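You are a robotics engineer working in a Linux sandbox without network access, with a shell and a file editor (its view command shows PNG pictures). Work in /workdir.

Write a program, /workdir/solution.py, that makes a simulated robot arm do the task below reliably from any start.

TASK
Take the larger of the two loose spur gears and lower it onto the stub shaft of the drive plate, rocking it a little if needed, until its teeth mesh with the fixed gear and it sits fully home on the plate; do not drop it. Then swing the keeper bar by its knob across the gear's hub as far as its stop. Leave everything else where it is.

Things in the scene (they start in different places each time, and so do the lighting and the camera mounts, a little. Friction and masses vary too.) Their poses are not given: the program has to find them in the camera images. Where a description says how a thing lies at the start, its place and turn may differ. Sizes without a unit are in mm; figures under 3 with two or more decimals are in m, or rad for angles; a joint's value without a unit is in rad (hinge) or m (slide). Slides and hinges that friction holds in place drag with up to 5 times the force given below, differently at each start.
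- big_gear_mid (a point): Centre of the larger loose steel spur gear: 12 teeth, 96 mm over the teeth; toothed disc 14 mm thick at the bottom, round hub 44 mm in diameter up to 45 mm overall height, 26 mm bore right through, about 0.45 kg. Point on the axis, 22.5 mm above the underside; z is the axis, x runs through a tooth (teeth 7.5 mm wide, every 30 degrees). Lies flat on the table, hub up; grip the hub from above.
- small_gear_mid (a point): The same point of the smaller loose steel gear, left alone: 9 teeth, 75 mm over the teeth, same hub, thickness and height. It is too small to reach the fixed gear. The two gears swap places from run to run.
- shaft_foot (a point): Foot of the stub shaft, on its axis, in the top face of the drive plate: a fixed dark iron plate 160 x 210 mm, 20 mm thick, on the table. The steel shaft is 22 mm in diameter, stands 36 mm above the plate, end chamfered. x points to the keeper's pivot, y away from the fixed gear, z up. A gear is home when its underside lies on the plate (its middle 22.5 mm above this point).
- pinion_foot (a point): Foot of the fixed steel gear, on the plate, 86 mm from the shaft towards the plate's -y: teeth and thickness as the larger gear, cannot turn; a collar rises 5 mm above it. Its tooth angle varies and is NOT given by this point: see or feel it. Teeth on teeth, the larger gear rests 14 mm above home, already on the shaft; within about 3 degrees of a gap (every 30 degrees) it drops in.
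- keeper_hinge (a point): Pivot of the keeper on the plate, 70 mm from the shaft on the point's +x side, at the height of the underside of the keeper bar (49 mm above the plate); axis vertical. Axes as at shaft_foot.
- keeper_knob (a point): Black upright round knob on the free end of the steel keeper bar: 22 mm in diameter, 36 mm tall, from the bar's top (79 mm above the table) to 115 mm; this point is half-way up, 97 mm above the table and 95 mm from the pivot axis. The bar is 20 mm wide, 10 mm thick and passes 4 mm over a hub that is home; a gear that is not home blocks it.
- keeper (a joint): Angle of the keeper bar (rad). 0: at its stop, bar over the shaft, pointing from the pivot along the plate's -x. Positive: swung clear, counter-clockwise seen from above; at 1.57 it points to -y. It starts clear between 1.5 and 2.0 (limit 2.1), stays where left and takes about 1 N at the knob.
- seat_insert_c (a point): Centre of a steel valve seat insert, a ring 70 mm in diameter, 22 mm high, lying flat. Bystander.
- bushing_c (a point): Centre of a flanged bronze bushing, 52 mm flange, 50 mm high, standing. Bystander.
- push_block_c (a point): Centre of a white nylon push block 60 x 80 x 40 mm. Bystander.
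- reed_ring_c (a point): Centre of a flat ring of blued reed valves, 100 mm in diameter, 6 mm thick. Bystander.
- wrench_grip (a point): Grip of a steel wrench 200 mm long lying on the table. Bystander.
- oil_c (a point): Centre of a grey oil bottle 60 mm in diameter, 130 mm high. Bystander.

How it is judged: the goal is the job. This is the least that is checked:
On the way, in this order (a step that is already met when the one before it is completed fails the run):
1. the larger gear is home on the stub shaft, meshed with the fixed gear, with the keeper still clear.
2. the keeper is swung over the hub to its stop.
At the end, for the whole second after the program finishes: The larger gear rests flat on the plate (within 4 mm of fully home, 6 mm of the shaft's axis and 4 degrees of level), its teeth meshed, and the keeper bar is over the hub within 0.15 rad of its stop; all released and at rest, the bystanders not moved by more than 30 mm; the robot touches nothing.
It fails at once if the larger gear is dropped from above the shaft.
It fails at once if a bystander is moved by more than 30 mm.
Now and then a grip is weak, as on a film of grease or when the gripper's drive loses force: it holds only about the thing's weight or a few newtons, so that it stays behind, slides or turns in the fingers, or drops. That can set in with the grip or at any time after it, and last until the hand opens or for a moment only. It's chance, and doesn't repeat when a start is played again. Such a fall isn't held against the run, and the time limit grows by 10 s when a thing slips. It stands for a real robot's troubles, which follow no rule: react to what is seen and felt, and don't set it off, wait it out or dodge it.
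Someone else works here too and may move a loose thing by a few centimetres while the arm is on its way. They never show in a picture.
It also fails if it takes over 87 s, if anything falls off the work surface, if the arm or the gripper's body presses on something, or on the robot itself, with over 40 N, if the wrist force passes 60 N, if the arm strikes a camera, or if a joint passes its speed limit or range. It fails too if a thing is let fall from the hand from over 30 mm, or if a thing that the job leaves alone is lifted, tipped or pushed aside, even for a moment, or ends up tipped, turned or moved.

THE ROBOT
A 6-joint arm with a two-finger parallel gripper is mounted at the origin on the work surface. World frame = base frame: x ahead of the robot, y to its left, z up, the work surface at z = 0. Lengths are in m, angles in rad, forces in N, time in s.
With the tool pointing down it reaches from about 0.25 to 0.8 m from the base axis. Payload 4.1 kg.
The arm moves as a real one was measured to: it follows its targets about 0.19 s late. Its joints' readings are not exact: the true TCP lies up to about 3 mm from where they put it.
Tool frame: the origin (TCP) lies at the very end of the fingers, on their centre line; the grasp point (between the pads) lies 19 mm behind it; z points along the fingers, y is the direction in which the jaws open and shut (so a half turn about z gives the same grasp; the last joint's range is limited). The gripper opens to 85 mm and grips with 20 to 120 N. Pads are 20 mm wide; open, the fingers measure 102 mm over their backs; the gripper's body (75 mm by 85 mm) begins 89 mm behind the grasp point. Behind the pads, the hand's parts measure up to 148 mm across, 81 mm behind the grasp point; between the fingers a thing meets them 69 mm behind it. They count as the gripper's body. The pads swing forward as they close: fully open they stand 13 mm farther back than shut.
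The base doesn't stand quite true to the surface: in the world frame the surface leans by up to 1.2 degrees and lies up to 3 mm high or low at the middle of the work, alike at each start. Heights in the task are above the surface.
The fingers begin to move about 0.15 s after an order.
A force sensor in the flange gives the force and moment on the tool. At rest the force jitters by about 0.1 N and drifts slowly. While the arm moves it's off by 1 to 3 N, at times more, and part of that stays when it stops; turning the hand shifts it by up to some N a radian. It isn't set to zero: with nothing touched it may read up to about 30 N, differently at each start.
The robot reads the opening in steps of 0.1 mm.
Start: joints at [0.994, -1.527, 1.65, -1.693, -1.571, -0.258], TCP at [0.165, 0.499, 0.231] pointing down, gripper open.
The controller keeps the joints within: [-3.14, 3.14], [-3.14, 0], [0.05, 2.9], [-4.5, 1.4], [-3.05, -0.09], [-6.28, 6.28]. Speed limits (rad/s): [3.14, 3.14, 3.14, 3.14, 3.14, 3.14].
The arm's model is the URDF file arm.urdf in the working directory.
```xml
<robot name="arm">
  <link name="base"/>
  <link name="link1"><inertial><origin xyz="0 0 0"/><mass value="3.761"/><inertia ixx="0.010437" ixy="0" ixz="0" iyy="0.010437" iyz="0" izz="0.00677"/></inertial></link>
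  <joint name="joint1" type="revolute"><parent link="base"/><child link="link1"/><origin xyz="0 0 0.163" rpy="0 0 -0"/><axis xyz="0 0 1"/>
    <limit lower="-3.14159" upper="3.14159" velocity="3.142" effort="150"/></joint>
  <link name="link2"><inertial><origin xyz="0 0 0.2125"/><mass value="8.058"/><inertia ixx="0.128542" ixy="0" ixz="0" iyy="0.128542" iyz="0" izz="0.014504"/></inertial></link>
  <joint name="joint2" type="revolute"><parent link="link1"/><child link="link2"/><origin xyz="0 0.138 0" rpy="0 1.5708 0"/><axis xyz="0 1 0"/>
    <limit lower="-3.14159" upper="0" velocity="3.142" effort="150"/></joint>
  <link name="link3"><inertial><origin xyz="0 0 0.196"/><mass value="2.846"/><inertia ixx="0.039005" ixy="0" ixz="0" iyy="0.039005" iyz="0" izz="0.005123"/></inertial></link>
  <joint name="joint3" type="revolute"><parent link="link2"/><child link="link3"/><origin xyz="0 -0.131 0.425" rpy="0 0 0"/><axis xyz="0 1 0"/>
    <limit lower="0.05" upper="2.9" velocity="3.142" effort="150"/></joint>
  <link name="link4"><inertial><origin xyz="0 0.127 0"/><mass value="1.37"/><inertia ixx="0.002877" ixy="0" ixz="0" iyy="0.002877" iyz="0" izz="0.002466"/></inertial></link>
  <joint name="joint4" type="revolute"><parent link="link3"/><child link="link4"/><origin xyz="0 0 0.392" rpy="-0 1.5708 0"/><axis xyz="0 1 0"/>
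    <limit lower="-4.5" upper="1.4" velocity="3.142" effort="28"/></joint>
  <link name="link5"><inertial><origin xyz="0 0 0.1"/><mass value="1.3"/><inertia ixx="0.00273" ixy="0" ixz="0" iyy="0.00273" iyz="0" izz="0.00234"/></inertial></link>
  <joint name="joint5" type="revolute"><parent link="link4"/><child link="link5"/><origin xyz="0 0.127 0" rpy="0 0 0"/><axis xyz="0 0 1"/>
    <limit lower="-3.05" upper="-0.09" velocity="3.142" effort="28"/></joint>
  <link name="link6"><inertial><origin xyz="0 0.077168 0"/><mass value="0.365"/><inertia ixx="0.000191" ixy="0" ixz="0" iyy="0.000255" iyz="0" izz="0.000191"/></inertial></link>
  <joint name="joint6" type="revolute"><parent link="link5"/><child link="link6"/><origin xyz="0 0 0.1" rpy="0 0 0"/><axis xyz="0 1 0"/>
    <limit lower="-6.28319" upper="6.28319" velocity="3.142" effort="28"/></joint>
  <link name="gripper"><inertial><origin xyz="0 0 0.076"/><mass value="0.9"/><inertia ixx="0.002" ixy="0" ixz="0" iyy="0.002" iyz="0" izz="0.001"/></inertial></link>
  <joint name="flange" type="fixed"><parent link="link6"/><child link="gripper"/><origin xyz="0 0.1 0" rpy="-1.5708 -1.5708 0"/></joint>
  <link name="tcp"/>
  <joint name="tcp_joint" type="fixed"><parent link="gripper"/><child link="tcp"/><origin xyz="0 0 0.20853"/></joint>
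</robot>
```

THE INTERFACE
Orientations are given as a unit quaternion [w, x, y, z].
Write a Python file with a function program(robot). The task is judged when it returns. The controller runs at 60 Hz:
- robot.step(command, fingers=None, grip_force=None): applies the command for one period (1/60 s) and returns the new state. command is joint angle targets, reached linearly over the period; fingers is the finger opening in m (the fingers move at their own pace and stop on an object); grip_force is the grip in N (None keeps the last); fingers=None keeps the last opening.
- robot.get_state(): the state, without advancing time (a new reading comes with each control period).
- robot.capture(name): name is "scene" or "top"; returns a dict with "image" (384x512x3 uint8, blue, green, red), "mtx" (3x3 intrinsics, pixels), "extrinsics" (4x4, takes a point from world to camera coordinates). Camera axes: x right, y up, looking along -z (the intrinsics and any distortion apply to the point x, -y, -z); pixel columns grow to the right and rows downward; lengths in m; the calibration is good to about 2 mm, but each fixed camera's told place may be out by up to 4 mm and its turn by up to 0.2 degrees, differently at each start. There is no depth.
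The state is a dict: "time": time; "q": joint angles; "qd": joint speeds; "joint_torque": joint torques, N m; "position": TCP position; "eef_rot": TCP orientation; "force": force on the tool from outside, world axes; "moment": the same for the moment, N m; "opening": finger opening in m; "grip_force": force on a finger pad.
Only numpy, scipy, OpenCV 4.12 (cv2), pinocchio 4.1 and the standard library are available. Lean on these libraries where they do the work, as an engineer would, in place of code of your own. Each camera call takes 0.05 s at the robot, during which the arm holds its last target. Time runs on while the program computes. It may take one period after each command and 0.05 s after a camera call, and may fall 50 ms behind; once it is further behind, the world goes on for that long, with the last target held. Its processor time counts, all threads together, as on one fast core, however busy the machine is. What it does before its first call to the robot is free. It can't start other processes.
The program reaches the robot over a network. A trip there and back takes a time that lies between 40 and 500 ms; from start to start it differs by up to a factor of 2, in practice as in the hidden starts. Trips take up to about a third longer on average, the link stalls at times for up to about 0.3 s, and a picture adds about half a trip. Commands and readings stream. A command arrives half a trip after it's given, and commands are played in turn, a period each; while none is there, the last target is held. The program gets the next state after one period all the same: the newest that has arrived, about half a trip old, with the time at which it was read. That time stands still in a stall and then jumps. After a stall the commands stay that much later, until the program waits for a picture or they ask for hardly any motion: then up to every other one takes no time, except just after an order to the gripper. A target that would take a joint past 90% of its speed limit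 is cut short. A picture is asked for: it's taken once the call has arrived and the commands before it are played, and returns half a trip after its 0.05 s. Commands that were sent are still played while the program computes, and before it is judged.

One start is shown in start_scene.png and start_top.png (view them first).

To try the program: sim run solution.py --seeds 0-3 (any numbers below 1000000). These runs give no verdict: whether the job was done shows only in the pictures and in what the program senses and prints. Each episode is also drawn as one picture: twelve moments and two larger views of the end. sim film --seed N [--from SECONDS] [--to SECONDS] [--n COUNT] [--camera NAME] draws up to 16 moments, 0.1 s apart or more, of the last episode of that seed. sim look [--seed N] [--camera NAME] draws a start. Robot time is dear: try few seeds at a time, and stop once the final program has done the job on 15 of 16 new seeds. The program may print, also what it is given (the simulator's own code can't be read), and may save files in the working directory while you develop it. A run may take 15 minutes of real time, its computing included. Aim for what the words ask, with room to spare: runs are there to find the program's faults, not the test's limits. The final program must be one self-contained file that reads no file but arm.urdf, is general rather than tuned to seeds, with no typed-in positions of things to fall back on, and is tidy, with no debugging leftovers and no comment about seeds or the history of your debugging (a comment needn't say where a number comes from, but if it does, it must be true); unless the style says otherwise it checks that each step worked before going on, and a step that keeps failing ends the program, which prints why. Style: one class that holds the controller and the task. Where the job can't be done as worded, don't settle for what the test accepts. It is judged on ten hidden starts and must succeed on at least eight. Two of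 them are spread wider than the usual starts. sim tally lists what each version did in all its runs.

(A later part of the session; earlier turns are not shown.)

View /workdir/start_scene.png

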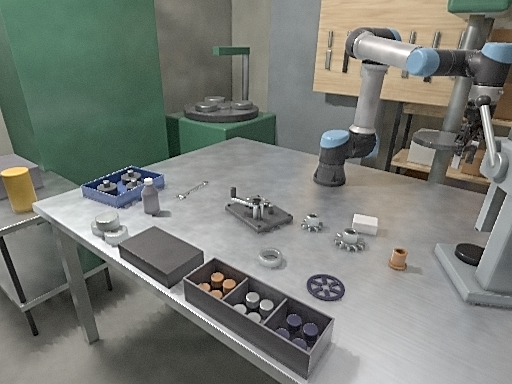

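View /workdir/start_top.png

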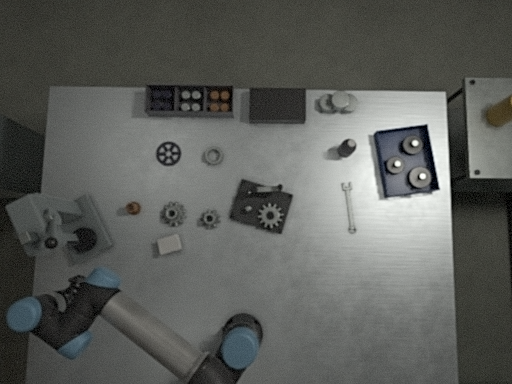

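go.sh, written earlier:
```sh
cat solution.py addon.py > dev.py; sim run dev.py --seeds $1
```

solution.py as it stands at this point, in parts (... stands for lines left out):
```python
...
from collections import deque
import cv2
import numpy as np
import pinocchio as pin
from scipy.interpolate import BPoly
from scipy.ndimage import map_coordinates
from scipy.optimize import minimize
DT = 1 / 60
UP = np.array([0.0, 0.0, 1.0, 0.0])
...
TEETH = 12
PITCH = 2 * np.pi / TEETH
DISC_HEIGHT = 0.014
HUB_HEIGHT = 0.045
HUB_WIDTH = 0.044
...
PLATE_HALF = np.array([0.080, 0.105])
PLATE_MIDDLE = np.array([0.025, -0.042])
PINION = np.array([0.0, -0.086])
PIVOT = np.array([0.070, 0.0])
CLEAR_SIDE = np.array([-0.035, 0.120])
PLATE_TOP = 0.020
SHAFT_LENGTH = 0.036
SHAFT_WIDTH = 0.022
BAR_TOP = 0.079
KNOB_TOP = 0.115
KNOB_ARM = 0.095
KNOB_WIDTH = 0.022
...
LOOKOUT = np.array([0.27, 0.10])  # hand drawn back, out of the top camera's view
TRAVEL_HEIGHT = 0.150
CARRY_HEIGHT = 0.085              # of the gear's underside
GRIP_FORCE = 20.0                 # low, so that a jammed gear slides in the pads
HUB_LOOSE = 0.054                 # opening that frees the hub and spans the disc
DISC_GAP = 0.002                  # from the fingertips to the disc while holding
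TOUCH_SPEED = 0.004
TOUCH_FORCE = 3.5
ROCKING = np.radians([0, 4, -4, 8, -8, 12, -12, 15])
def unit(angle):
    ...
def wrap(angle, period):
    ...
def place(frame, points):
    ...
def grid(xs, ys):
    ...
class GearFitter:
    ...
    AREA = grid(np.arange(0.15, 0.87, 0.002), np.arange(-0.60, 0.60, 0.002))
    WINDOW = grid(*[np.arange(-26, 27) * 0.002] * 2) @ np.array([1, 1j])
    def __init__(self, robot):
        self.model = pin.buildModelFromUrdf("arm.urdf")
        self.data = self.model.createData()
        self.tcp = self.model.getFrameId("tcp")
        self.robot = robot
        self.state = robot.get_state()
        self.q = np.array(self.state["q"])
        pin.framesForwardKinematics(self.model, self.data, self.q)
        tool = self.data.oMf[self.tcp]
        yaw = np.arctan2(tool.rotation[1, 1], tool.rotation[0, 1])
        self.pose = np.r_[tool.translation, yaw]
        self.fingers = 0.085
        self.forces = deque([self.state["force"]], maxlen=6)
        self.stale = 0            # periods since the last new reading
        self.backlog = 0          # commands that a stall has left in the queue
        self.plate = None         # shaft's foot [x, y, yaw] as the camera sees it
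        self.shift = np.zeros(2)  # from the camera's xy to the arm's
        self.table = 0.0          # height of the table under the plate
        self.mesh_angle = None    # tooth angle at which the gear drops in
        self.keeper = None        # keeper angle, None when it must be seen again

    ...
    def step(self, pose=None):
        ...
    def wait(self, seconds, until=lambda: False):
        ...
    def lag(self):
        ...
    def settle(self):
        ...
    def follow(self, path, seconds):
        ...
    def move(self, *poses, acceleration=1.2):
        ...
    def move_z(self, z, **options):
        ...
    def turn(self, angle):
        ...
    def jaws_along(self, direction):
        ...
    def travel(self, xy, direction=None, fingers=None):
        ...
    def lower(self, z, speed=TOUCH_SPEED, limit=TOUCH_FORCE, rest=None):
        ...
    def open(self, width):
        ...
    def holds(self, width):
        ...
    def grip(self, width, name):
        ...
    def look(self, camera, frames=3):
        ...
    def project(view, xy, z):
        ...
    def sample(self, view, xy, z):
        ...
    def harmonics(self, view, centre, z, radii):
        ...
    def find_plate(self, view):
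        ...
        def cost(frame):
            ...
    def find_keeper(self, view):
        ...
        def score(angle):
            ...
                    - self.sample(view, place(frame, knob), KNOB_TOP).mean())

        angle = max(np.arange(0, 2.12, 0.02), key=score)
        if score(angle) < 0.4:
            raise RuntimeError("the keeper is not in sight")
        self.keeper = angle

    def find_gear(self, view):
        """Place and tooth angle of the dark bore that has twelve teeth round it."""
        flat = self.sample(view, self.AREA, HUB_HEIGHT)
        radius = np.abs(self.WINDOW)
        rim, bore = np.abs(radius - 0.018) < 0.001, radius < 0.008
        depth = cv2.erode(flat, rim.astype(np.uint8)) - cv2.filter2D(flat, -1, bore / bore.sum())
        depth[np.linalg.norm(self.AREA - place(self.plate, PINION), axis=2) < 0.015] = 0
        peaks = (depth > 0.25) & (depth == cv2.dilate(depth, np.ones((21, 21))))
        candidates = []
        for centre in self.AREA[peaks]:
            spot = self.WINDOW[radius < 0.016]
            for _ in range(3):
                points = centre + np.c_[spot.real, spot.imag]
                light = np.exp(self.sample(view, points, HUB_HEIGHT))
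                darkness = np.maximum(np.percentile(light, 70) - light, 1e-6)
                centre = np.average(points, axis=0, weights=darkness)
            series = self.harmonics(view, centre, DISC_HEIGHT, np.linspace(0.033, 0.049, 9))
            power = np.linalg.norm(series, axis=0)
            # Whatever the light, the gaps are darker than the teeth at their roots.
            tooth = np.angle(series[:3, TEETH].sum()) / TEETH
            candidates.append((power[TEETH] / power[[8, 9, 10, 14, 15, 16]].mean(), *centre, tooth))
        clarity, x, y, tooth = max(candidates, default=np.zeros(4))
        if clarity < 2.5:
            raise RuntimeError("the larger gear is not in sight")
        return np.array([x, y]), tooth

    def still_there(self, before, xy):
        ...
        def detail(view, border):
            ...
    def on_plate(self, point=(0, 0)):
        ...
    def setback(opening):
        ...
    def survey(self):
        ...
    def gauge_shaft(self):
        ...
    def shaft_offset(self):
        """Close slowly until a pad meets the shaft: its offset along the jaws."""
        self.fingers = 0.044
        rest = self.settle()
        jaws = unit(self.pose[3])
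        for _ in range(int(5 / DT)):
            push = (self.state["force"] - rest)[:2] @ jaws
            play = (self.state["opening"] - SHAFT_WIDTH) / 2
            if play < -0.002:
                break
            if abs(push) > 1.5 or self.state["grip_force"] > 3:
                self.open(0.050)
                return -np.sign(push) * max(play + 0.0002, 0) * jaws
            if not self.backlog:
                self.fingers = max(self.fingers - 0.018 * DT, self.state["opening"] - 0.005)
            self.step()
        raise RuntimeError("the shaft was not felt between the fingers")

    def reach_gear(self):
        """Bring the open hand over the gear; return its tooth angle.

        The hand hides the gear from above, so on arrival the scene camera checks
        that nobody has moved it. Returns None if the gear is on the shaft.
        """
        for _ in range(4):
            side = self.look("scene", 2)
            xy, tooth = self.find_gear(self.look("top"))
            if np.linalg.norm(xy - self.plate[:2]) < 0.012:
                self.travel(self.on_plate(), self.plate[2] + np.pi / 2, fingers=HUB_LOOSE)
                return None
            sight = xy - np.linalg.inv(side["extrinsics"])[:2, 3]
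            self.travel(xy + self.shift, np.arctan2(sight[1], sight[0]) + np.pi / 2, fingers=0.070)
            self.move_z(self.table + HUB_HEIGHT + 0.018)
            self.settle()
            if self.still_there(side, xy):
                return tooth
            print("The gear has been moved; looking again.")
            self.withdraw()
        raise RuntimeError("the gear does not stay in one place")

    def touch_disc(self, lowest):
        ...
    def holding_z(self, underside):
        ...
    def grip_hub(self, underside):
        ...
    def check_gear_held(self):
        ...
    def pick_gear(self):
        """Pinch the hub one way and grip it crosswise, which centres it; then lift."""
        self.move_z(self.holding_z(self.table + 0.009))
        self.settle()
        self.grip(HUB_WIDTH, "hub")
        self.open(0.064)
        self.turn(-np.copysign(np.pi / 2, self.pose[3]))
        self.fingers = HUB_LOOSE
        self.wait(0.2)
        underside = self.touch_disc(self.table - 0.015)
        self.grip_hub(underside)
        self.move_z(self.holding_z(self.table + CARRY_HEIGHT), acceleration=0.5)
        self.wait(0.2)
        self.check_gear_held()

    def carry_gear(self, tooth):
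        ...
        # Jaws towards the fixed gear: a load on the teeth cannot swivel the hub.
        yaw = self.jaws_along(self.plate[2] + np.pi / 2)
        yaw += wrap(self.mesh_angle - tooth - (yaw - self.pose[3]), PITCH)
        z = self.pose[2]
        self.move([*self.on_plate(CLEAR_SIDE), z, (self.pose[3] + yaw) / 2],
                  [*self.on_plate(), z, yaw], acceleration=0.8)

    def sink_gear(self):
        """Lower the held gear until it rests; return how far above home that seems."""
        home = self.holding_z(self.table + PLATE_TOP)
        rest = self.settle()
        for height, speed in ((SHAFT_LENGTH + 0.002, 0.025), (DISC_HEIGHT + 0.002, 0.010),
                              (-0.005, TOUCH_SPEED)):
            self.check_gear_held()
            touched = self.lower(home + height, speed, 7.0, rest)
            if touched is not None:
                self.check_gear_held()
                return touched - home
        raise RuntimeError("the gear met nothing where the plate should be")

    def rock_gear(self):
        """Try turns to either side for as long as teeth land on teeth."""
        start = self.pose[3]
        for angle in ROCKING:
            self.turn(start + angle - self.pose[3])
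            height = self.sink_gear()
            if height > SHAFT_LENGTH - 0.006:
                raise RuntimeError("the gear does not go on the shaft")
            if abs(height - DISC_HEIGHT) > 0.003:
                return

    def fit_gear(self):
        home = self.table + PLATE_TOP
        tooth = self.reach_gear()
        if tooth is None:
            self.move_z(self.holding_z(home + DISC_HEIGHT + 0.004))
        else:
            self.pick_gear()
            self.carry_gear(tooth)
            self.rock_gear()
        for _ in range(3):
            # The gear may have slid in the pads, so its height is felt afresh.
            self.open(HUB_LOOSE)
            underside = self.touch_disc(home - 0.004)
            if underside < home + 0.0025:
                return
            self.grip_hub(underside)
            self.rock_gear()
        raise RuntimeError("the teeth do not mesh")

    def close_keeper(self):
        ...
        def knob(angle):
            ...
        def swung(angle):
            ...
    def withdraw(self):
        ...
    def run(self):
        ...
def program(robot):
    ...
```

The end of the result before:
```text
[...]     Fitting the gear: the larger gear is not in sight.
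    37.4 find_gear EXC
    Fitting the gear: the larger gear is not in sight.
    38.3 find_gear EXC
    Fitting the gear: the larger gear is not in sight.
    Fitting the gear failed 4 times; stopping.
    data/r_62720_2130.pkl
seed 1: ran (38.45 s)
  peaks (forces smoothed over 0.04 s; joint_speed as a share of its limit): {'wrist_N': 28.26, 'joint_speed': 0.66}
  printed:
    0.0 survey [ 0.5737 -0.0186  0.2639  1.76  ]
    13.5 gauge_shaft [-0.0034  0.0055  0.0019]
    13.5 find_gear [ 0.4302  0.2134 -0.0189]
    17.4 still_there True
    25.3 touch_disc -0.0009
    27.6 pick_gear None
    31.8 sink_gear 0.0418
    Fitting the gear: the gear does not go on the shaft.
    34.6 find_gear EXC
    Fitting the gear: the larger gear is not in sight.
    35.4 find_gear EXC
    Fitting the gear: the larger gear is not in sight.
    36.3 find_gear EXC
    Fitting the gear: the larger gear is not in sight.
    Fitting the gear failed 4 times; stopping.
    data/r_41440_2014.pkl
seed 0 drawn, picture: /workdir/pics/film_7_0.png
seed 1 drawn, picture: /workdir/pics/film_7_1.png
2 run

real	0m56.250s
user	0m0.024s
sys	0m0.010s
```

```bash
cd /workdir; cat > pl.py <<'E'
import pickle,numpy as np,sys
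np.set_printoptions(precision=2,suppress=True,linewidth=200)
L,P,E=pickle.load(open(sys.argv[1],'rb')); a,b,n=map(float,sys.argv[2:5])
L=[s for s in L if a<=s['time']<=b]; f0=L[0]['force']; m0=L[0]['moment']
for s in L[::int(n)]: print(s['tag'][:6],'%.2f'%s['time'],'cz %.1f'%(s['cmd'][2]*1e3),'yaw %.1f'%np.degrees(s['cmd'][3]),s['position']*1e3,s['force']-f0,s['moment']-m0,'%.1f %.1f %.1f'%(s['f']*1e3,s['opening']*1e3,s['grip_force']),s['bl'])
E
python3 pl.py data/r_62720_2130.pkl 18.5 33.4 12; python3 pl.py data/r_62720_2130.pkl 33.4 34.6 3;  python3 pl.py data/r_41440_2014.pkl 31.2 32.4 3; sim film --seed 1 --from 27 --to 33 --n 6
```

View /workdir/pics/film_7_1.png

```text
 18.51 cz 63.7 yaw 99.9 [439.08 393.31  63.82] [0. 0. 0.] [0. 0. 0.] 70.0 70.0 0.0 0
pick_g 18.99 cz 50.2 yaw 99.9 [439.12 393.32  63.61] [ 0.   -0.3   0.14] [ 0.01 -0.01  0.02] 70.0 70.0 0.0 0
pick_g 19.19 cz 23.9 yaw 99.9 [439.37 393.48  51.9 ] [-0.61  0.41  0.69] [ 0.02  0.02 -0.  ] 70.0 70.0 0.0 0
pick_g 19.38 cz 22.9 yaw 99.9 [439.04 393.27  30.28] [-0.15  0.1  -1.1 ] [ 0.02  0.01 -0.01] 70.0 70.0 0.0 0
pick_g 19.58 cz 22.9 yaw 99.9 [439.04 393.27  23.8 ] [ 0.53  0.42 -0.18] [ 0.04 -0.03 -0.  ] 70.0 70.0 0.0 0
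pick_g 19.78 cz 22.9 yaw 99.9 [439.08 393.31  23.  ] [0.51 0.48 0.26] [ 0.02 -0.01  0.02] 70.0 70.0 0.0 0
pick_g 19.99 cz 22.9 yaw 99.9 [439.09 393.31  22.89] [0.42 0.41 0.15] [ 0.01 -0.01  0.02] 32.0 70.0 0.0 0
pick_g 20.18 cz 22.9 yaw 99.9 [439.09 393.32  22.88] [ 0.33  0.42 -0.01] [ 0.01 -0.03  0.02] 32.0 50.4 0.0 0
pick_g 20.38 cz 22.9 yaw 99.9 [439.32 393.44  23.21] [0.09 0.29 3.82] [-0.04  0.05  0.02] 32.0 41.4 22.4 0
pick_g 20.59 cz 22.9 yaw 99.9 [439.33 393.45  23.23] [0.34 0.13 3.81] [-0.04  0.03  0.02] 64.0 41.4 22.4 0
pick_g 20.78 cz 22.9 yaw 99.9 [439.08 393.31  22.87] [ 0.08  0.17 -0.01] [ 0.02 -0.01  0.02] 64.0 61.0 0.0 0
pick_g 20.98 cz 22.9 yaw 98.4 [439.09 393.32  22.87] [0.12 0.11 0.09] [ 0.01 -0.02  0.01] 64.0 64.0 0.0 0
pick_g 21.19 cz 22.9 yaw 88.6 [439.08 393.31  22.87] [0.27 0.32 0.23] [0.02 0.   0.01] 64.0 64.0 0.0 0
pick_g 21.39 cz 22.9 yaw 69.5 [439.1  393.32  22.89] [-0.41  1.67 -0.25] [ 0.06 -0.04  0.  ] 64.0 64.0 0.0 0
pick_g 21.58 cz 22.9 yaw 46.1 [439.09 393.3   22.87] [-0.7   4.16 -0.39] [ 0.09 -0.09 -0.02] 64.0 64.0 0.0 0
pick_g 21.79 cz 22.9 yaw 25.3 [439.09 393.32  22.88] [0.8  7.58 0.17] [ 0.14 -0.21 -0.05] 64.0 64.0 0.0 0
pick_g 21.98 cz 22.9 yaw 13.0 [439.09 393.32  22.88] [ 2.32  8.85 -0.05] [ 0.13 -0.32 -0.1 ] 64.0 64.0 0.0 0
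pick_g 22.19 cz 22.9 yaw 10.0 [439.1  393.31  22.88] [ 4.67 10.45 -0.59] [ 0.12 -0.38 -0.13] 64.0 64.0 0.0 0
pick_g 22.38 cz 22.9 yaw 9.9 [439.09 393.31  22.87] [ 5.3  10.63 -0.23] [ 0.11 -0.39 -0.13] 54.0 64.0 0.0 0
touch_ 22.58 cz 22.9 yaw 9.9 [439.08 393.33  22.89] [ 5.48 10.49 -0.28] [ 0.11 -0.4  -0.13] 54.0 54.1 0.0 0
touch_ 22.79 cz 22.7 yaw 9.9 [439.09 393.32  22.89] [ 5.47 10.44 -0.41] [ 0.08 -0.41 -0.11] 54.0 53.9 0.0 0
touch_ 22.99 cz 21.9 yaw 9.9 [439.09 393.31  22.7 ] [ 5.43 10.51 -0.32] [ 0.09 -0.4  -0.13] 54.0 53.9 0.0 0
touch_ 23.19 cz 21.1 yaw 9.9 [439.09 393.32  22.05] [ 5.29 10.26 -0.18] [ 0.1  -0.4  -0.13] 54.0 53.9 0.0 0
touch_ 23.39 cz 20.3 yaw 9.9 [439.08 393.31  21.26] [ 5.27 10.49 -0.39] [ 0.09 -0.4  -0.11] 54.0 53.9 0.0 0
touch_ 23.58 cz 19.5 yaw 9.9 [439.1  393.33  20.5 ] [ 5.64 10.46 -0.3 ] [ 0.09 -0.4  -0.13] 54.0 53.9 0.0 0
touch_ 23.79 cz 18.7 yaw 9.9 [439.1  393.32  19.66] [ 5.29 10.34 -0.1 ] [ 0.09 -0.4  -0.12] 54.0 53.9 0.0 0
touch_ 23.99 cz 17.9 yaw 9.9 [439.09 393.3   18.9 ] [ 5.31 10.34 -0.28] [ 0.07 -0.41 -0.12] 54.0 53.9 0.0 0
touch_ 24.06 cz 17.5 yaw 9.9 [439.09 393.31  18.68] [ 5.36 10.3  -0.48] [ 0.09 -0.41 -0.13] 54.0 53.9 0.0 7
touch_ 24.39 cz 17.5 yaw 9.9 [439.1  393.31  17.81] [ 5.56 10.28 -0.23] [ 0.07 -0.41 -0.12] 54.0 53.9 0.0 7
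touch_ 24.59 cz 17.2 yaw 9.9 [439.09 393.31  17.59] [ 5.59 10.32  0.13] [ 0.09 -0.4  -0.11] 54.0 53.9 0.0 0
touch_ 24.79 cz 16.4 yaw 9.9 [439.1  393.32  17.33] [ 5.26 10.19 -0.14] [ 0.08 -0.38 -0.11] 54.0 53.9 0.0 0
touch_ 24.98 cz 15.6 yaw 9.9 [439.09 393.32  16.65] [ 5.38 10.31 -0.07] [ 0.08 -0.39 -0.11] 54.0 53.9 0.0 0
touch_ 25.19 cz 14.8 yaw 9.9 [439.09 393.31  15.83] [ 5.43 10.39 -0.32] [ 0.09 -0.4  -0.12] 54.0 53.9 0.0 0
touch_ 25.39 cz 14.0 yaw 9.9 [439.08 393.31  15.02] [ 5.4  10.33 -0.23] [ 0.09 -0.41 -0.12] 54.0 53.9 0.0 0
touch_ 25.59 cz 13.2 yaw 9.9 [439.09 393.32  14.23] [ 5.57 10.36  0.09] [ 0.09 -0.4  -0.13] 54.0 53.9 0.0 0
touch_ 25.79 cz 12.4 yaw 9.9 [439.1  393.33  13.45] [ 5.38 10.35  0.04] [ 0.1  -0.41 -0.13] 54.0 53.9 0.0 0
touch_ 25.98 cz 11.6 yaw 9.9 [439.09 393.32  12.66] [ 5.33 10.46  0.33] [ 0.1  -0.39 -0.14] 54.0 53.9 0.0 0
touch_ 26.19 cz 10.8 yaw 9.9 [439.09 393.31  11.83] [ 5.18 10.35 -0.08] [ 0.08 -0.4  -0.14] 54.0 53.9 0.0 0
touch_ 26.39 cz 10.0 yaw 9.9 [439.09 393.31  11.03] [ 5.39 10.28  0.15] [ 0.1  -0.39 -0.13] 54.0 53.9 0.0 0
touch_ 26.58 cz 11.4 yaw 9.9 [439.19 393.34  10.41] [3.43 9.16 4.64] [-0.23 -0.05 -0.15] 54.0 53.9 2.4 0
pick_g 26.79 cz 14.1 yaw 9.9 [439.13 393.35  10.81] [ 4.97 10.15 -0.8 ] [ 0.07 -0.39 -0.11] 54.0 53.9 0.0 0
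pick_g 26.92 cz 14.1 yaw 9.9 [439.12 393.33  12.85] [ 5.3  10.32 -0.56] [ 0.09 -0.39 -0.12] 54.0 53.9 0.0 3
pick_g 27.19 cz 14.1 yaw 9.9 [439.11 393.32  14.07] [ 5.27 10.34 -0.59] [ 0.08 -0.42 -0.12] 54.0 53.9 0.0 7
pick_g 27.39 cz 14.1 yaw 9.9 [439.1  393.31  14.14] [ 5.38 10.52 -0.92] [ 0.1  -0.42 -0.15] 54.0 53.9 0.0 0
pick_g 27.58 cz 14.1 yaw 9.9 [439.08 393.32  14.13] [ 5.56 10.36 -0.68] [ 0.09 -0.41 -0.15] 32.0 53.9 0.0 0
pick_g 27.79 cz 14.1 yaw 9.9 [439.32 393.45  14.47] [ 5.38 10.38  3.04] [ 0.09 -0.36 -0.13] 32.0 43.3 21.0 0
pick_g 27.98 cz 15.3 yaw 9.9 [439.34 393.45  14.48] [ 5.1  10.25  3.09] [ 0.09 -0.37 -0.12] 32.0 43.3 21.0 0
pick_g 28.19 cz 29.9 yaw 9.9 [438.8  393.15  15.12] [ 5.16 10.18 -5.38] [ 0.1  -0.4  -0.13] 32.0 43.3 20.9 0
pick_g 28.38 cz 59.1 yaw 9.9 [438.71 393.09  25.81] [ 5.81 10.36 -5.49] [ 0.11 -0.42 -0.13] 32.0 43.3 20.9 0
pick_g 28.42 cz 86.9 yaw 9.9 [438.73 393.11  29.18] [ 4.62 10.34 -5.  ] [ 0.1  -0.42 -0.13] 32.0 43.3 20.9 9
pick_g 28.79 cz 98.4 yaw 9.9 [438.88 393.19  60.39] [ 5.32 10.46 -5.79] [ 0.12 -0.42 -0.12] 32.0 43.3 21.0 7
pick_g 28.98 cz 98.9 yaw 9.9 [438.9  393.19  76.58] [ 5.89 10.46 -5.02] [ 0.07 -0.41 -0.12] 32.0 43.3 21.0 0
 29.19 cz 98.9 yaw 10.0 [439.04 393.3   93.58] [ 5.33  9.95 -4.21] [ 0.1  -0.42 -0.13] 32.0 43.3 21.0 0
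 29.38 cz 98.9 yaw 11.9 [438.94 393.14  97.78] [ 5.49 10.3  -4.93] [ 0.12 -0.42 -0.13] 32.0 43.3 21.0 0
 29.58 cz 98.9 yaw 18.1 [439.57 387.33  98.35] [ 4.6  12.22 -4.78] [ 0.32 -0.41 -0.13] 32.0 43.3 21.0 0
 29.79 cz 98.9 yaw 28.4 [444.22 353.34  98.56] [ 4.38 13.25 -4.59] [ 0.4  -0.38 -0.12] 32.0 43.3 21.0 0
 29.98 cz 98.9 yaw 41.2 [453.01 288.41  98.82] [ 4.63 11.93 -5.2 ] [ 0.3  -0.37 -0.12] 32.0 43.3 21.0 0
 30.15 cz 98.9 yaw 54.0 [461.99 214.42  98.91] [ 1.65  9.23 -4.13] [ 0.18 -0.34 -0.1 ] 32.0 43.3 21.0 1
 30.39 cz 98.9 yaw 64.3 [471.76 108.22  98.72] [ 2.73  4.33 -5.  ] [-0.55 -0.34 -0.08] 32.0 43.3 21.0 5
 30.59 cz 98.9 yaw 70.5 [474.71  53.97  98.66] [ 1.48  6.32 -4.81] [ 0.14 -0.21 -0.07] 32.0 43.3 21.0 0
 30.78 cz 98.9 yaw 72.4 [476.69   6.74  98.57] [ 0.12  5.73 -4.79] [-0.01 -0.2  -0.05] 32.0 43.3 21.0 0
sink_g 30.99 cz 98.9 yaw 72.5 [477.04 -22.91  98.55] [-0.1   4.07 -3.96] [-0.02 -0.15 -0.04] 32.0 43.3 21.0 0
sink_g 31.19 cz 98.9 yaw 72.5 [476.96 -32.58  98.55] [ 0.01  4.19 -4.55] [ 0.08 -0.14 -0.06] 32.0 43.3 21.0 0
sink_g 31.38 cz 98.9 yaw 72.5 [476.95 -34.2   98.56] [ 0.04  4.47 -4.6 ] [ 0.1  -0.14 -0.03] 32.0 43.3 21.0 0
sink_g 31.59 cz 98.9 yaw 72.5 [476.94 -34.43  98.56] [ 0.01  4.52 -4.59] [ 0.12 -0.13 -0.04] 32.0 43.3 21.0 0
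sink_g 31.79 cz 98.9 yaw 72.5 [476.95 -34.46  98.57] [-0.14  4.39 -4.61] [ 0.12 -0.14 -0.03] 32.0 43.3 21.0 0
sink_g 31.82 cz 98.9 yaw 72.5 [476.95 -34.46  98.56] [ 0.1   4.38 -4.44] [ 0.11 -0.13 -0.02] 32.0 43.3 21.0 9
sink_g 32.19 cz 98.9 yaw 72.5 [476.94 -34.47  98.56] [-0.12  4.43 -4.5 ] [ 0.13 -0.14 -0.04] 32.0 43.3 21.0 0
sink_g 32.38 cz 96.4 yaw 72.5 [476.95 -34.48  98.58] [-0.05  4.4  -4.83] [ 0.11 -0.13 -0.05] 32.0 43.3 21.0 0
sink_g 32.59 cz 91.4 yaw 72.5 [476.98 -34.47  96.65] [-0.24  3.71 -4.13] [ 0.09 -0.12 -0.03] 32.0 43.3 21.0 0
sink_g 32.78 cz 86.4 yaw 72.5 [476.95 -34.47  92.36] [-0.29  3.89 -3.59] [ 0.09 -0.12 -0.05] 32.0 43.3 21.0 0
sink_g 32.99 cz 81.4 yaw 72.5 [476.95 -34.46  87.22] [-0.25  3.88 -4.06] [ 0.09 -0.12 -0.02] 32.0 43.3 21.0 0
sink_g 33.19 cz 76.4 yaw 72.5 [476.95 -34.46  82.24] [ 0.41  4.14 -3.82] [ 0.09 -0.14 -0.04] 32.0 43.3 21.0 0
sink_g 33.38 cz 71.6 yaw 72.5 [476.95 -34.47  77.44] [-0.15  4.21 -4.13] [ 0.11 -0.11 -0.03] 32.0 43.3 21.0 0
sink_g 33.41 cz 71.6 yaw 72.5 [476.95 -34.47  76.82] [0. 0. 0.] [0. 0. 0.] 32.0 43.3 21.0 0
sink_g 33.45 cz 71.6 yaw 72.5 [476.95 -34.47  75.78] [-0.36  0.36  0.07] [-0.    0.03 -0.  ] 32.0 43.3 21.0 0
sink_g 33.51 cz 71.6 yaw 72.5 [476.93 -34.47  74.33] [-0.56  0.32  0.04] [ 0.01  0.01 -0.  ] 32.0 43.3 21.0 0
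sink_g 33.55 cz 71.6 yaw 72.5 [476.91 -34.46  73.42] [-0.32 -0.01 -0.32] [ 0.02  0.02 -0.01] 32.0 43.3 21.0 0
sink_g 33.60 cz 71.6 yaw 72.5 [476.89 -34.46  72.59] [ 0.03 -0.18 -0.42] [ 0.01  0.   -0.01] 32.0 43.3 21.0 0
sink_g 33.66 cz 71.4 yaw 72.5 [476.9  -34.45  72.01] [-0.3  -0.06 -0.29] [-0.    0.02 -0.02] 32.0 43.3 21.0 0
sink_g 33.70 cz 70.9 yaw 72.5 [476.9  -34.46  71.75] [-0.06  0.06 -0.03] [ 0.    0.02 -0.  ] 32.0 43.3 21.0 0
sink_g 33.75 cz 70.4 yaw 72.5 [476.91 -34.46  71.55] [-0.14 -0.12 -0.23] [0.01 0.01 0.  ] 32.0 43.3 21.0 0
sink_g 33.81 cz 69.9 yaw 72.5 [476.93 -34.48  71.37] [-0.1   0.07  0.06] [ 0.02  0.02 -0.01] 32.0 43.3 21.0 0
sink_g 33.86 cz 69.4 yaw 72.5 [476.95 -34.48  71.14] [-0.13 -0.12  1.3 ] [-0.   -0.    0.02] 32.0 43.3 21.1 0
sink_g 33.91 cz 68.9 yaw 72.5 [477.08 -34.51  70.94] [-0.22 -0.18  4.52] [ 0.01  0.11 -0.  ] 32.0 43.3 21.3 0
sink_g 33.96 cz 68.4 yaw 72.5 [477.22 -34.57  70.71] [-0.71 -0.04  7.91] [ 0.07  0.27 -0.01] 32.0 43.3 21.5 0
 34.01 cz 71.7 yaw 72.5 [477.38 -34.62  70.49] [-1.    0.04 11.47] [ 0.14  0.45 -0.01] 54.0 43.3 21.8 0
 34.06 cz 71.7 yaw 72.5 [477.56 -34.69  70.26] [-1.19  0.32 15.32] [0.18 0.6  0.  ] 54.0 43.3 22.1 0
 34.11 cz 71.7 yaw 72.5 [477.55 -34.69  70.28] [-2.22  0.78 12.91] [ 0.24  0.77 -0.01] 54.0 43.3 21.9 0
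 34.16 cz 71.7 yaw 72.5 [477.35 -34.62  70.59] [-1.85  0.31  7.76] [ 0.19  0.61 -0.01] 54.0 43.3 21.5 0
 34.20 cz 71.7 yaw 72.5 [477.21 -34.57  70.81] [-1.55  0.44  2.59] [ 0.13  0.36 -0.01] 54.0 43.8 13.7 0
 34.26 cz 71.7 yaw 72.5 [477.18 -34.54  71.1 ] [-0.49 -0.23  4.22] [ 0.02  0.05 -0.  ] 54.0 51.7 0.0 0
 34.30 cz 71.7 yaw 72.5 [477.21 -34.56  71.33] [-0.29 -0.07  3.86] [0.02 0.04 0.  ] 54.0 53.8 0.0 0
 34.36 cz 72.5 yaw 72.5 [477.21 -34.57  71.5 ] [-0.04  0.05  3.94] [-0.    0.03 -0.02] 54.0 53.9 0.0 0
 34.41 cz 75.6 yaw 72.5 [477.22 -34.58  71.59] [-0.12  0.04  3.83] [0.   0.03 0.01] 54.0 53.9 0.0 0
 34.45 cz 81.6 yaw 72.5 [477.21 -34.57  71.65] [-0.35 -0.2   3.75] [0.   0.03 0.  ] 54.0 53.9 0.0 0
 34.51 cz 90.3 yaw 72.5 [477.13 -34.54  71.98] [-0.2  -0.17  3.62] [ 0.    0.03 -0.  ] 54.0 53.9 0.0 0
 34.56 cz 101.1 yaw 72.5 [477.06 -34.51  73.1 ] [-0.75  0.24  2.95] [ 0.02  0.03 -0.01] 54.0 53.9 0.0 0
sink_g 31.21 cz 86.3 yaw 113.0 [570.08 -12.97  92.08] [0. 0. 0.] [0. 0. 0.] 32.0 43.1 22.0 0
sink_g 31.26 cz 85.0 yaw 113.0 [570.07 -12.97  90.84] [ 0.   -0.31  0.32] [-0.01  0.01 -0.01] 32.0 43.1 22.0 0
sink_g 31.31 cz 83.8 yaw 113.0 [570.07 -12.98  89.61] [ 0.01 -0.5   0.05] [ 0.   -0.02  0.03] 32.0 43.1 22.0 0
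sink_g 31.36 cz 82.5 yaw 113.0 [570.08 -12.98  88.37] [ 0.03 -0.53  0.39] [-0.02 -0.03  0.01] 32.0 43.1 22.0 0
sink_g 31.41 cz 81.3 yaw 113.0 [570.08 -12.97  87.12] [ 0.22 -0.63  0.42] [-0.01  0.    0.01] 32.0 43.1 22.0 0
sink_g 31.45 cz 80.0 yaw 113.0 [570.07 -12.98  86.08] [-0.29 -0.53  0.35] [-0.01 -0.01 -0.01] 32.0 43.1 22.0 0
sink_g 31.51 cz 78.8 yaw 113.0 [570.07 -12.97  84.62] [-0.12 -0.38  0.23] [ 0.   -0.01  0.01] 32.0 43.1 22.0 0
sink_g 31.56 cz 77.5 yaw 113.0 [570.06 -12.97  83.36] [ 0.21 -0.34  0.45] [ 0.01 -0.01 -0.01] 32.0 43.1 22.0 0
sink_g 31.61 cz 76.3 yaw 113.0 [570.07 -12.98  82.12] [-0.15 -0.47  0.16] [-0.01  0.01 -0.01] 32.0 43.1 22.0 0
sink_g 31.66 cz 75.0 yaw 113.0 [570.08 -12.99  80.88] [ 0.14 -0.47 -0.11] [ 0.   -0.01 -0.03] 32.0 43.1 22.0 0
sink_g 31.71 cz 73.8 yaw 113.0 [570.07 -12.97  79.63] [-0.15 -0.21 -0.17] [-0.   -0.02 -0.  ] 32.0 43.1 22.0 0
sink_g 31.76 cz 72.7 yaw 113.0 [570.07 -12.97  78.38] [ 0.16 -0.15  0.15] [-0.01 -0.01  0.  ] 32.0 43.1 22.0 0
sink_g 31.81 cz 72.7 yaw 113.0 [570.07 -12.97  77.12] [-1.51  0.07  4.25] [ 0.04  0.29 -0.02] 32.0 43.1 22.4 0
 31.86 cz 77.8 yaw 113.0 [570.59 -13.1   76.64] [-4.53  1.16 22.17] [ 0.24  1.11 -0.04] 54.0 43.1 23.6 0
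 31.90 cz 77.8 yaw 113.0 [571.07 -13.19  76.41] [-5.78  1.97 30.03] [ 0.35  1.55 -0.06] 54.0 43.1 24.2 0
 31.95 cz 77.8 yaw 113.0 [571.46 -13.25  76.33] [-6.14  2.48 32.49] [ 0.37  1.66 -0.09] 54.0 43.1 24.4 0
 32.01 cz 77.8 yaw 113.0 [571.21 -13.29  76.72] [-1.02 -0.98 13.76] [-0.43  0.14 -0.03] 54.0 43.1 22.9 0
 32.06 cz 77.8 yaw 113.0 [570.91 -13.3   76.91] [ 1.09 -0.78  5.56] [-0.24 -0.36  0.01] 54.0 43.1 22.3 0
 32.10 cz 77.8 yaw 113.0 [570.44 -13.09  76.86] [-0.42 -0.34  2.53] [0.01 0.07 0.01] 54.0 47.8 0.1 0
 32.16 cz 77.8 yaw 113.0 [570.23 -12.97  77.08] [-0.42  0.01  2.38] [ 0.15  0.07 -0.  ] 54.0 53.7 0.3 0
 32.20 cz 78.6 yaw 113.0 [570.23 -12.97  77.31] [-0.34  0.08  2.43] [ 0.15  0.06 -0.01] 54.0 53.9 0.3 0
 32.25 cz 81.7 yaw 113.0 [570.25 -12.96  77.49] [-0.44  0.09  2.51] [ 0.12  0.07 -0.01] 54.0 53.9 0.3 0
 32.30 cz 87.6 yaw 113.0 [570.21 -12.95  77.59] [-0.4   0.04  2.41] [ 0.14  0.07 -0.  ] 54.0 53.9 0.3 0
 32.36 cz 96.1 yaw 113.0 [570.2  -13.    77.99] [-0.33 -0.29  2.91] [ 0.01 -0.01 -0.  ] 54.0 53.9 0.0 0
picture: /workdir/pics/part_0_1.png
```

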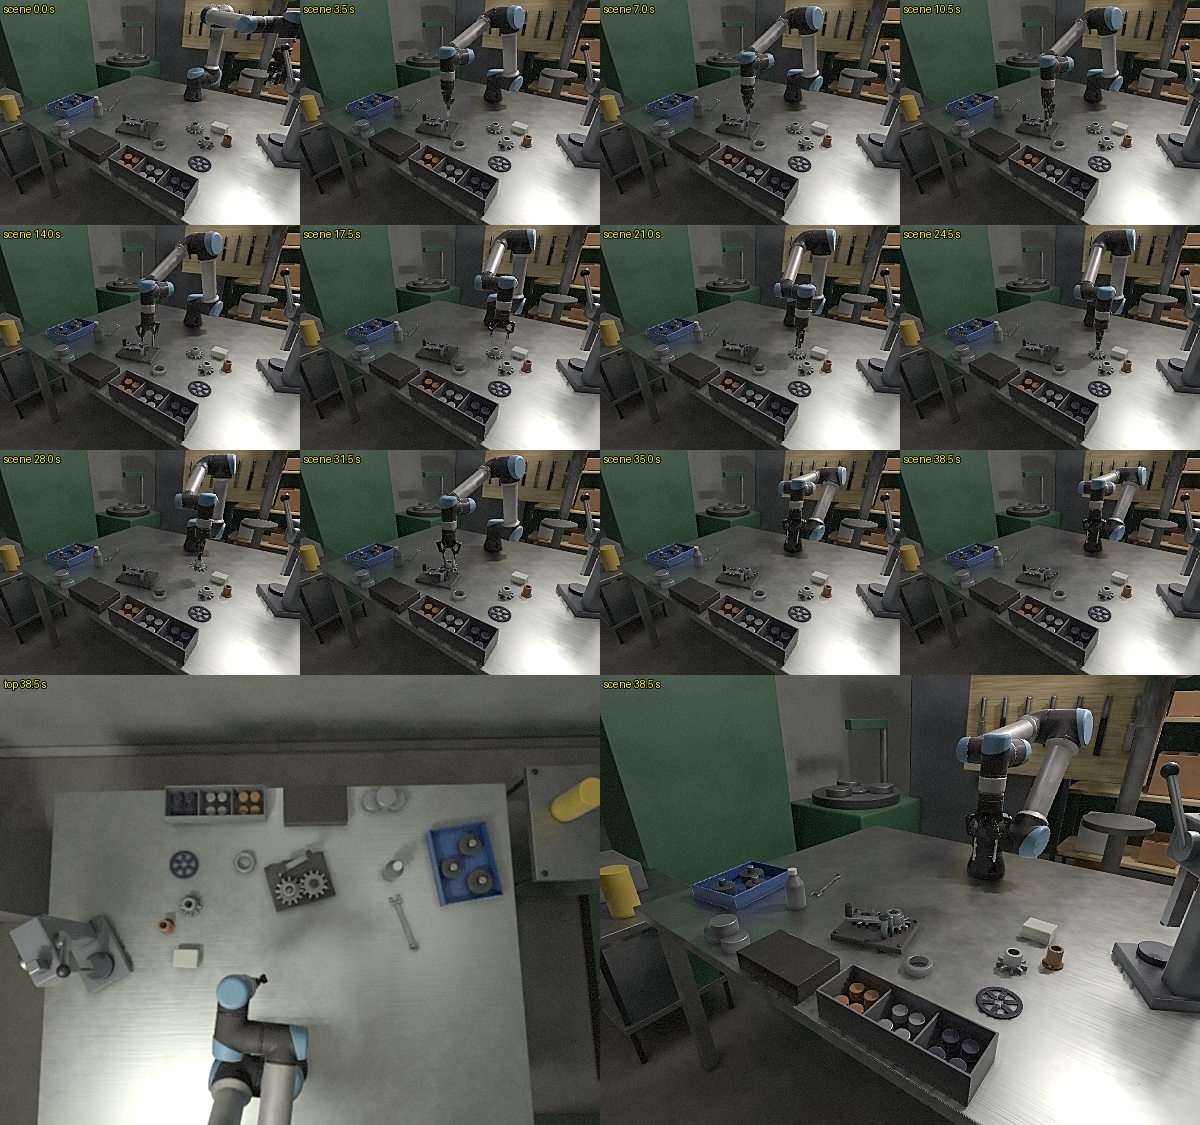

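```bash
cd /workdir; cat > ed.py <<'E'
def rep(*pairs):
    s=open('solution.py').read()
    for a,b in zip(pairs[::2],pairs[1::2]):
        assert s.count(a)==1,a
        s=s.replace(a,b)
    open('solution.py','w').write(s)
E
python3 - <<'E'
from ed import rep
rep('return -np.sign(push)','return np.sign(push)',
'''            series = self.harmonics(view, centre, DISC_HEIGHT, np.linspace(0.033, 0.049, 9))
            power = np.linalg.norm(series, axis=0)
            # Whatever the light, the gaps are darker than the teeth at their roots.
            tooth = np.angle(series[:3, TEETH].sum()) / TEETH
            candidates.append((power[TEETH] / power[[8, 9, 10, 14, 15, 16]].mean(), *centre, tooth))
        clarity, x, y, tooth = max''','''            candidates.append((*self.teeth_round(view, centre, DISC_HEIGHT), *centre))
        clarity, tooth, x, y = max''',
'''    def find_gear(self''','''    def teeth_round(self, view, centre, z):
        """How clearly twelve teeth stand round a centre, and the angle of one."""
        series = self.harmonics(view, centre, z, np.linspace(0.033, 0.049, 9))
        power = np.linalg.norm(series, axis=0)
        # Whatever the light, the gaps are darker than the teeth at their roots.
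        tooth = np.angle(series[:3, TEETH].sum()) / TEETH
        return power[TEETH] / power[[8, 9, 10, 14, 15, 16]].mean(), tooth

    def find_gear(self''',
'''            xy, tooth = self.find_gear(self.look("top"))
            if np.linalg.norm(xy - self.plate[:2]) < 0.012:
''','''            top = self.look("top")
            if self.teeth_round(top, self.plate[:2], PLATE_TOP + 1.5 * DISC_HEIGHT)[0] > 3.5:
''',
'''            sight = xy''','''            xy, tooth = self.find_gear(top)
            sight = xy''',
'''                raise RuntimeError("the gear does not go on the shaft")''','''                self.put_gear_back()
                raise RuntimeError("the gear does not go on the shaft")''',
'''    def sink_gear(self''','''    def put_gear_back(self):
        """Set the gear down where it was picked up, however low it hangs in the hand."""
        self.move_z(self.pose[2] + SHAFT_LENGTH + 0.004, acceleration=0.5)
        self.move([*self.on_plate(CLEAR_SIDE), *self.pose[2:]],
                  [*self.picked[:2], *self.pose[2:]], acceleration=0.8)
        self.move_z(self.picked[2] + HUB_HEIGHT - DISC_HEIGHT, acceleration=0.5)
        self.lower(self.picked[2] - 0.001, 0.020)

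    def sink_gear(self''',
'''        self.grip_hub(underside)
        self.move_z(self.holding_z(self.table + CARRY''','''        self.grip_hub(underside)
        self.picked = self.pose
        self.move_z(self.holding_z(self.table + CARRY''',
'''        self.keeper = None        #''','''        self.picked = None        # pose in which the gear was gripped
        self.keeper = None        #''')
E
time sh go.sh 0-3
```

```text
seed 0: ran (56.15 s, 0.08 s of it while the program computed)
  peaks (forces smoothed over 0.04 s; joint_speed as a share of its limit): {'wrist_N': 24.76, 'joint_speed': 0.71}
  printed:
    0.0 survey [ 0.4739 -0.0336 -0.2861  1.74  ]
    14.3 gauge_shaft [-0.0033  0.0009  0.0007]
    14.3 find_gear [0.4358 0.3942 0.0705]
    18.5 still_there True
    26.6 touch_disc 0.0002
    29.1 pick_gear None
    39.9 sink_gear 0.0014
    41.9 touch_disc 0.0208
    54.7 close_keeper None
    The gear is home and the keeper is at its stop.
    data/r_62720_3195.pkl
seed 1: ran (54.22 s, 0.05 s of it while the program computed)
  peaks (forces smoothed over 0.04 s; joint_speed as a share of its limit): {'wrist_N': 21.5, 'joint_speed': 0.66}
  printed:
    0.0 survey [ 0.5737 -0.0186  0.2639  1.76  ]
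    13.5 gauge_shaft [ 0.0034 -0.0055  0.0019]
    13.5 find_gear [ 0.4302  0.2134 -0.0189]
    17.4 still_there True
    25.3 touch_disc -0.0008
    27.6 pick_gear None
    38.1 sink_gear 0.0018
    40.4 touch_disc 0.0209
    52.8 close_keeper None
    The gear is home and the keeper is at its stop.
    data/r_41440_3086.pkl
seed 2: ran (61.67 s, 0.1 s of it while the program computed)
  peaks (forces smoothed over 0.04 s; joint_speed as a share of its limit): {'wrist_N': 30.36, 'joint_speed': 0.81}; upsets: ['big_gear was moved 19 mm at 17.4 s']
  printed:
    0.0 survey [ 0.4135 -0.2343 -0.2409  1.64  ]
    14.6 gauge_shaft [-0.0039  0.0024  0.0005]
    14.6 find_gear [ 0.5343  0.2996 -0.0629]
    18.9 still_there False
    The gear has been moved; looking again.
    21.8 find_gear [ 0.5505  0.2905 -0.0683]
    24.8 still_there True
    32.4 touch_disc 0.0017
    34.7 pick_gear None
    46.2 sink_gear 0.0013
    48.2 touch_disc 0.0209
    60.2 close_keeper None
    The gear is home and the keeper is at its stop.
    data/r_74194_3486.pkl
seed 3: ran (24.88 s)
  peaks (forces smoothed over 0.04 s; joint_speed as a share of its limit): {'wrist_N': 30.79, 'joint_speed': 0.75}; upsets: ['big_gear was moved 25 mm at 16.1 s']
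  printed:
    0.0 survey [ 0.4531 -0.1437  0.06    1.84  ]
    13.9 gauge_shaft [0.001  0.0056 0.0007]
    13.9 find_gear [0.6544 0.2153 0.0239]
    17.9 still_there False
    The gear has been moved; looking again.
    20.7 find_gear EXC
    Fitting the gear: the larger gear is not in sight.
    21.4 find_gear EXC
    Fitting the gear: the larger gear is not in sight.
    22.1 find_gear EXC
    Fitting the gear: the larger gear is not in sight.
    22.8 find_gear EXC
    Fitting the gear: the larger gear is not in sight.
    Fitting the gear failed 4 times; stopping.
    data/r_51359_1206.pkl
seed 0 drawn, picture: /workdir/pics/film_11_0.png
seed 1 drawn, picture: /workdir/pics/film_11_1.png
seed 2 drawn, picture: /workdir/pics/film_11_2.png
seed 3 drawn, picture: /workdir/pics/film_11_3.png
4 run

real	1m21.910s
user	0m0.029s
sys	0m0.008s
```

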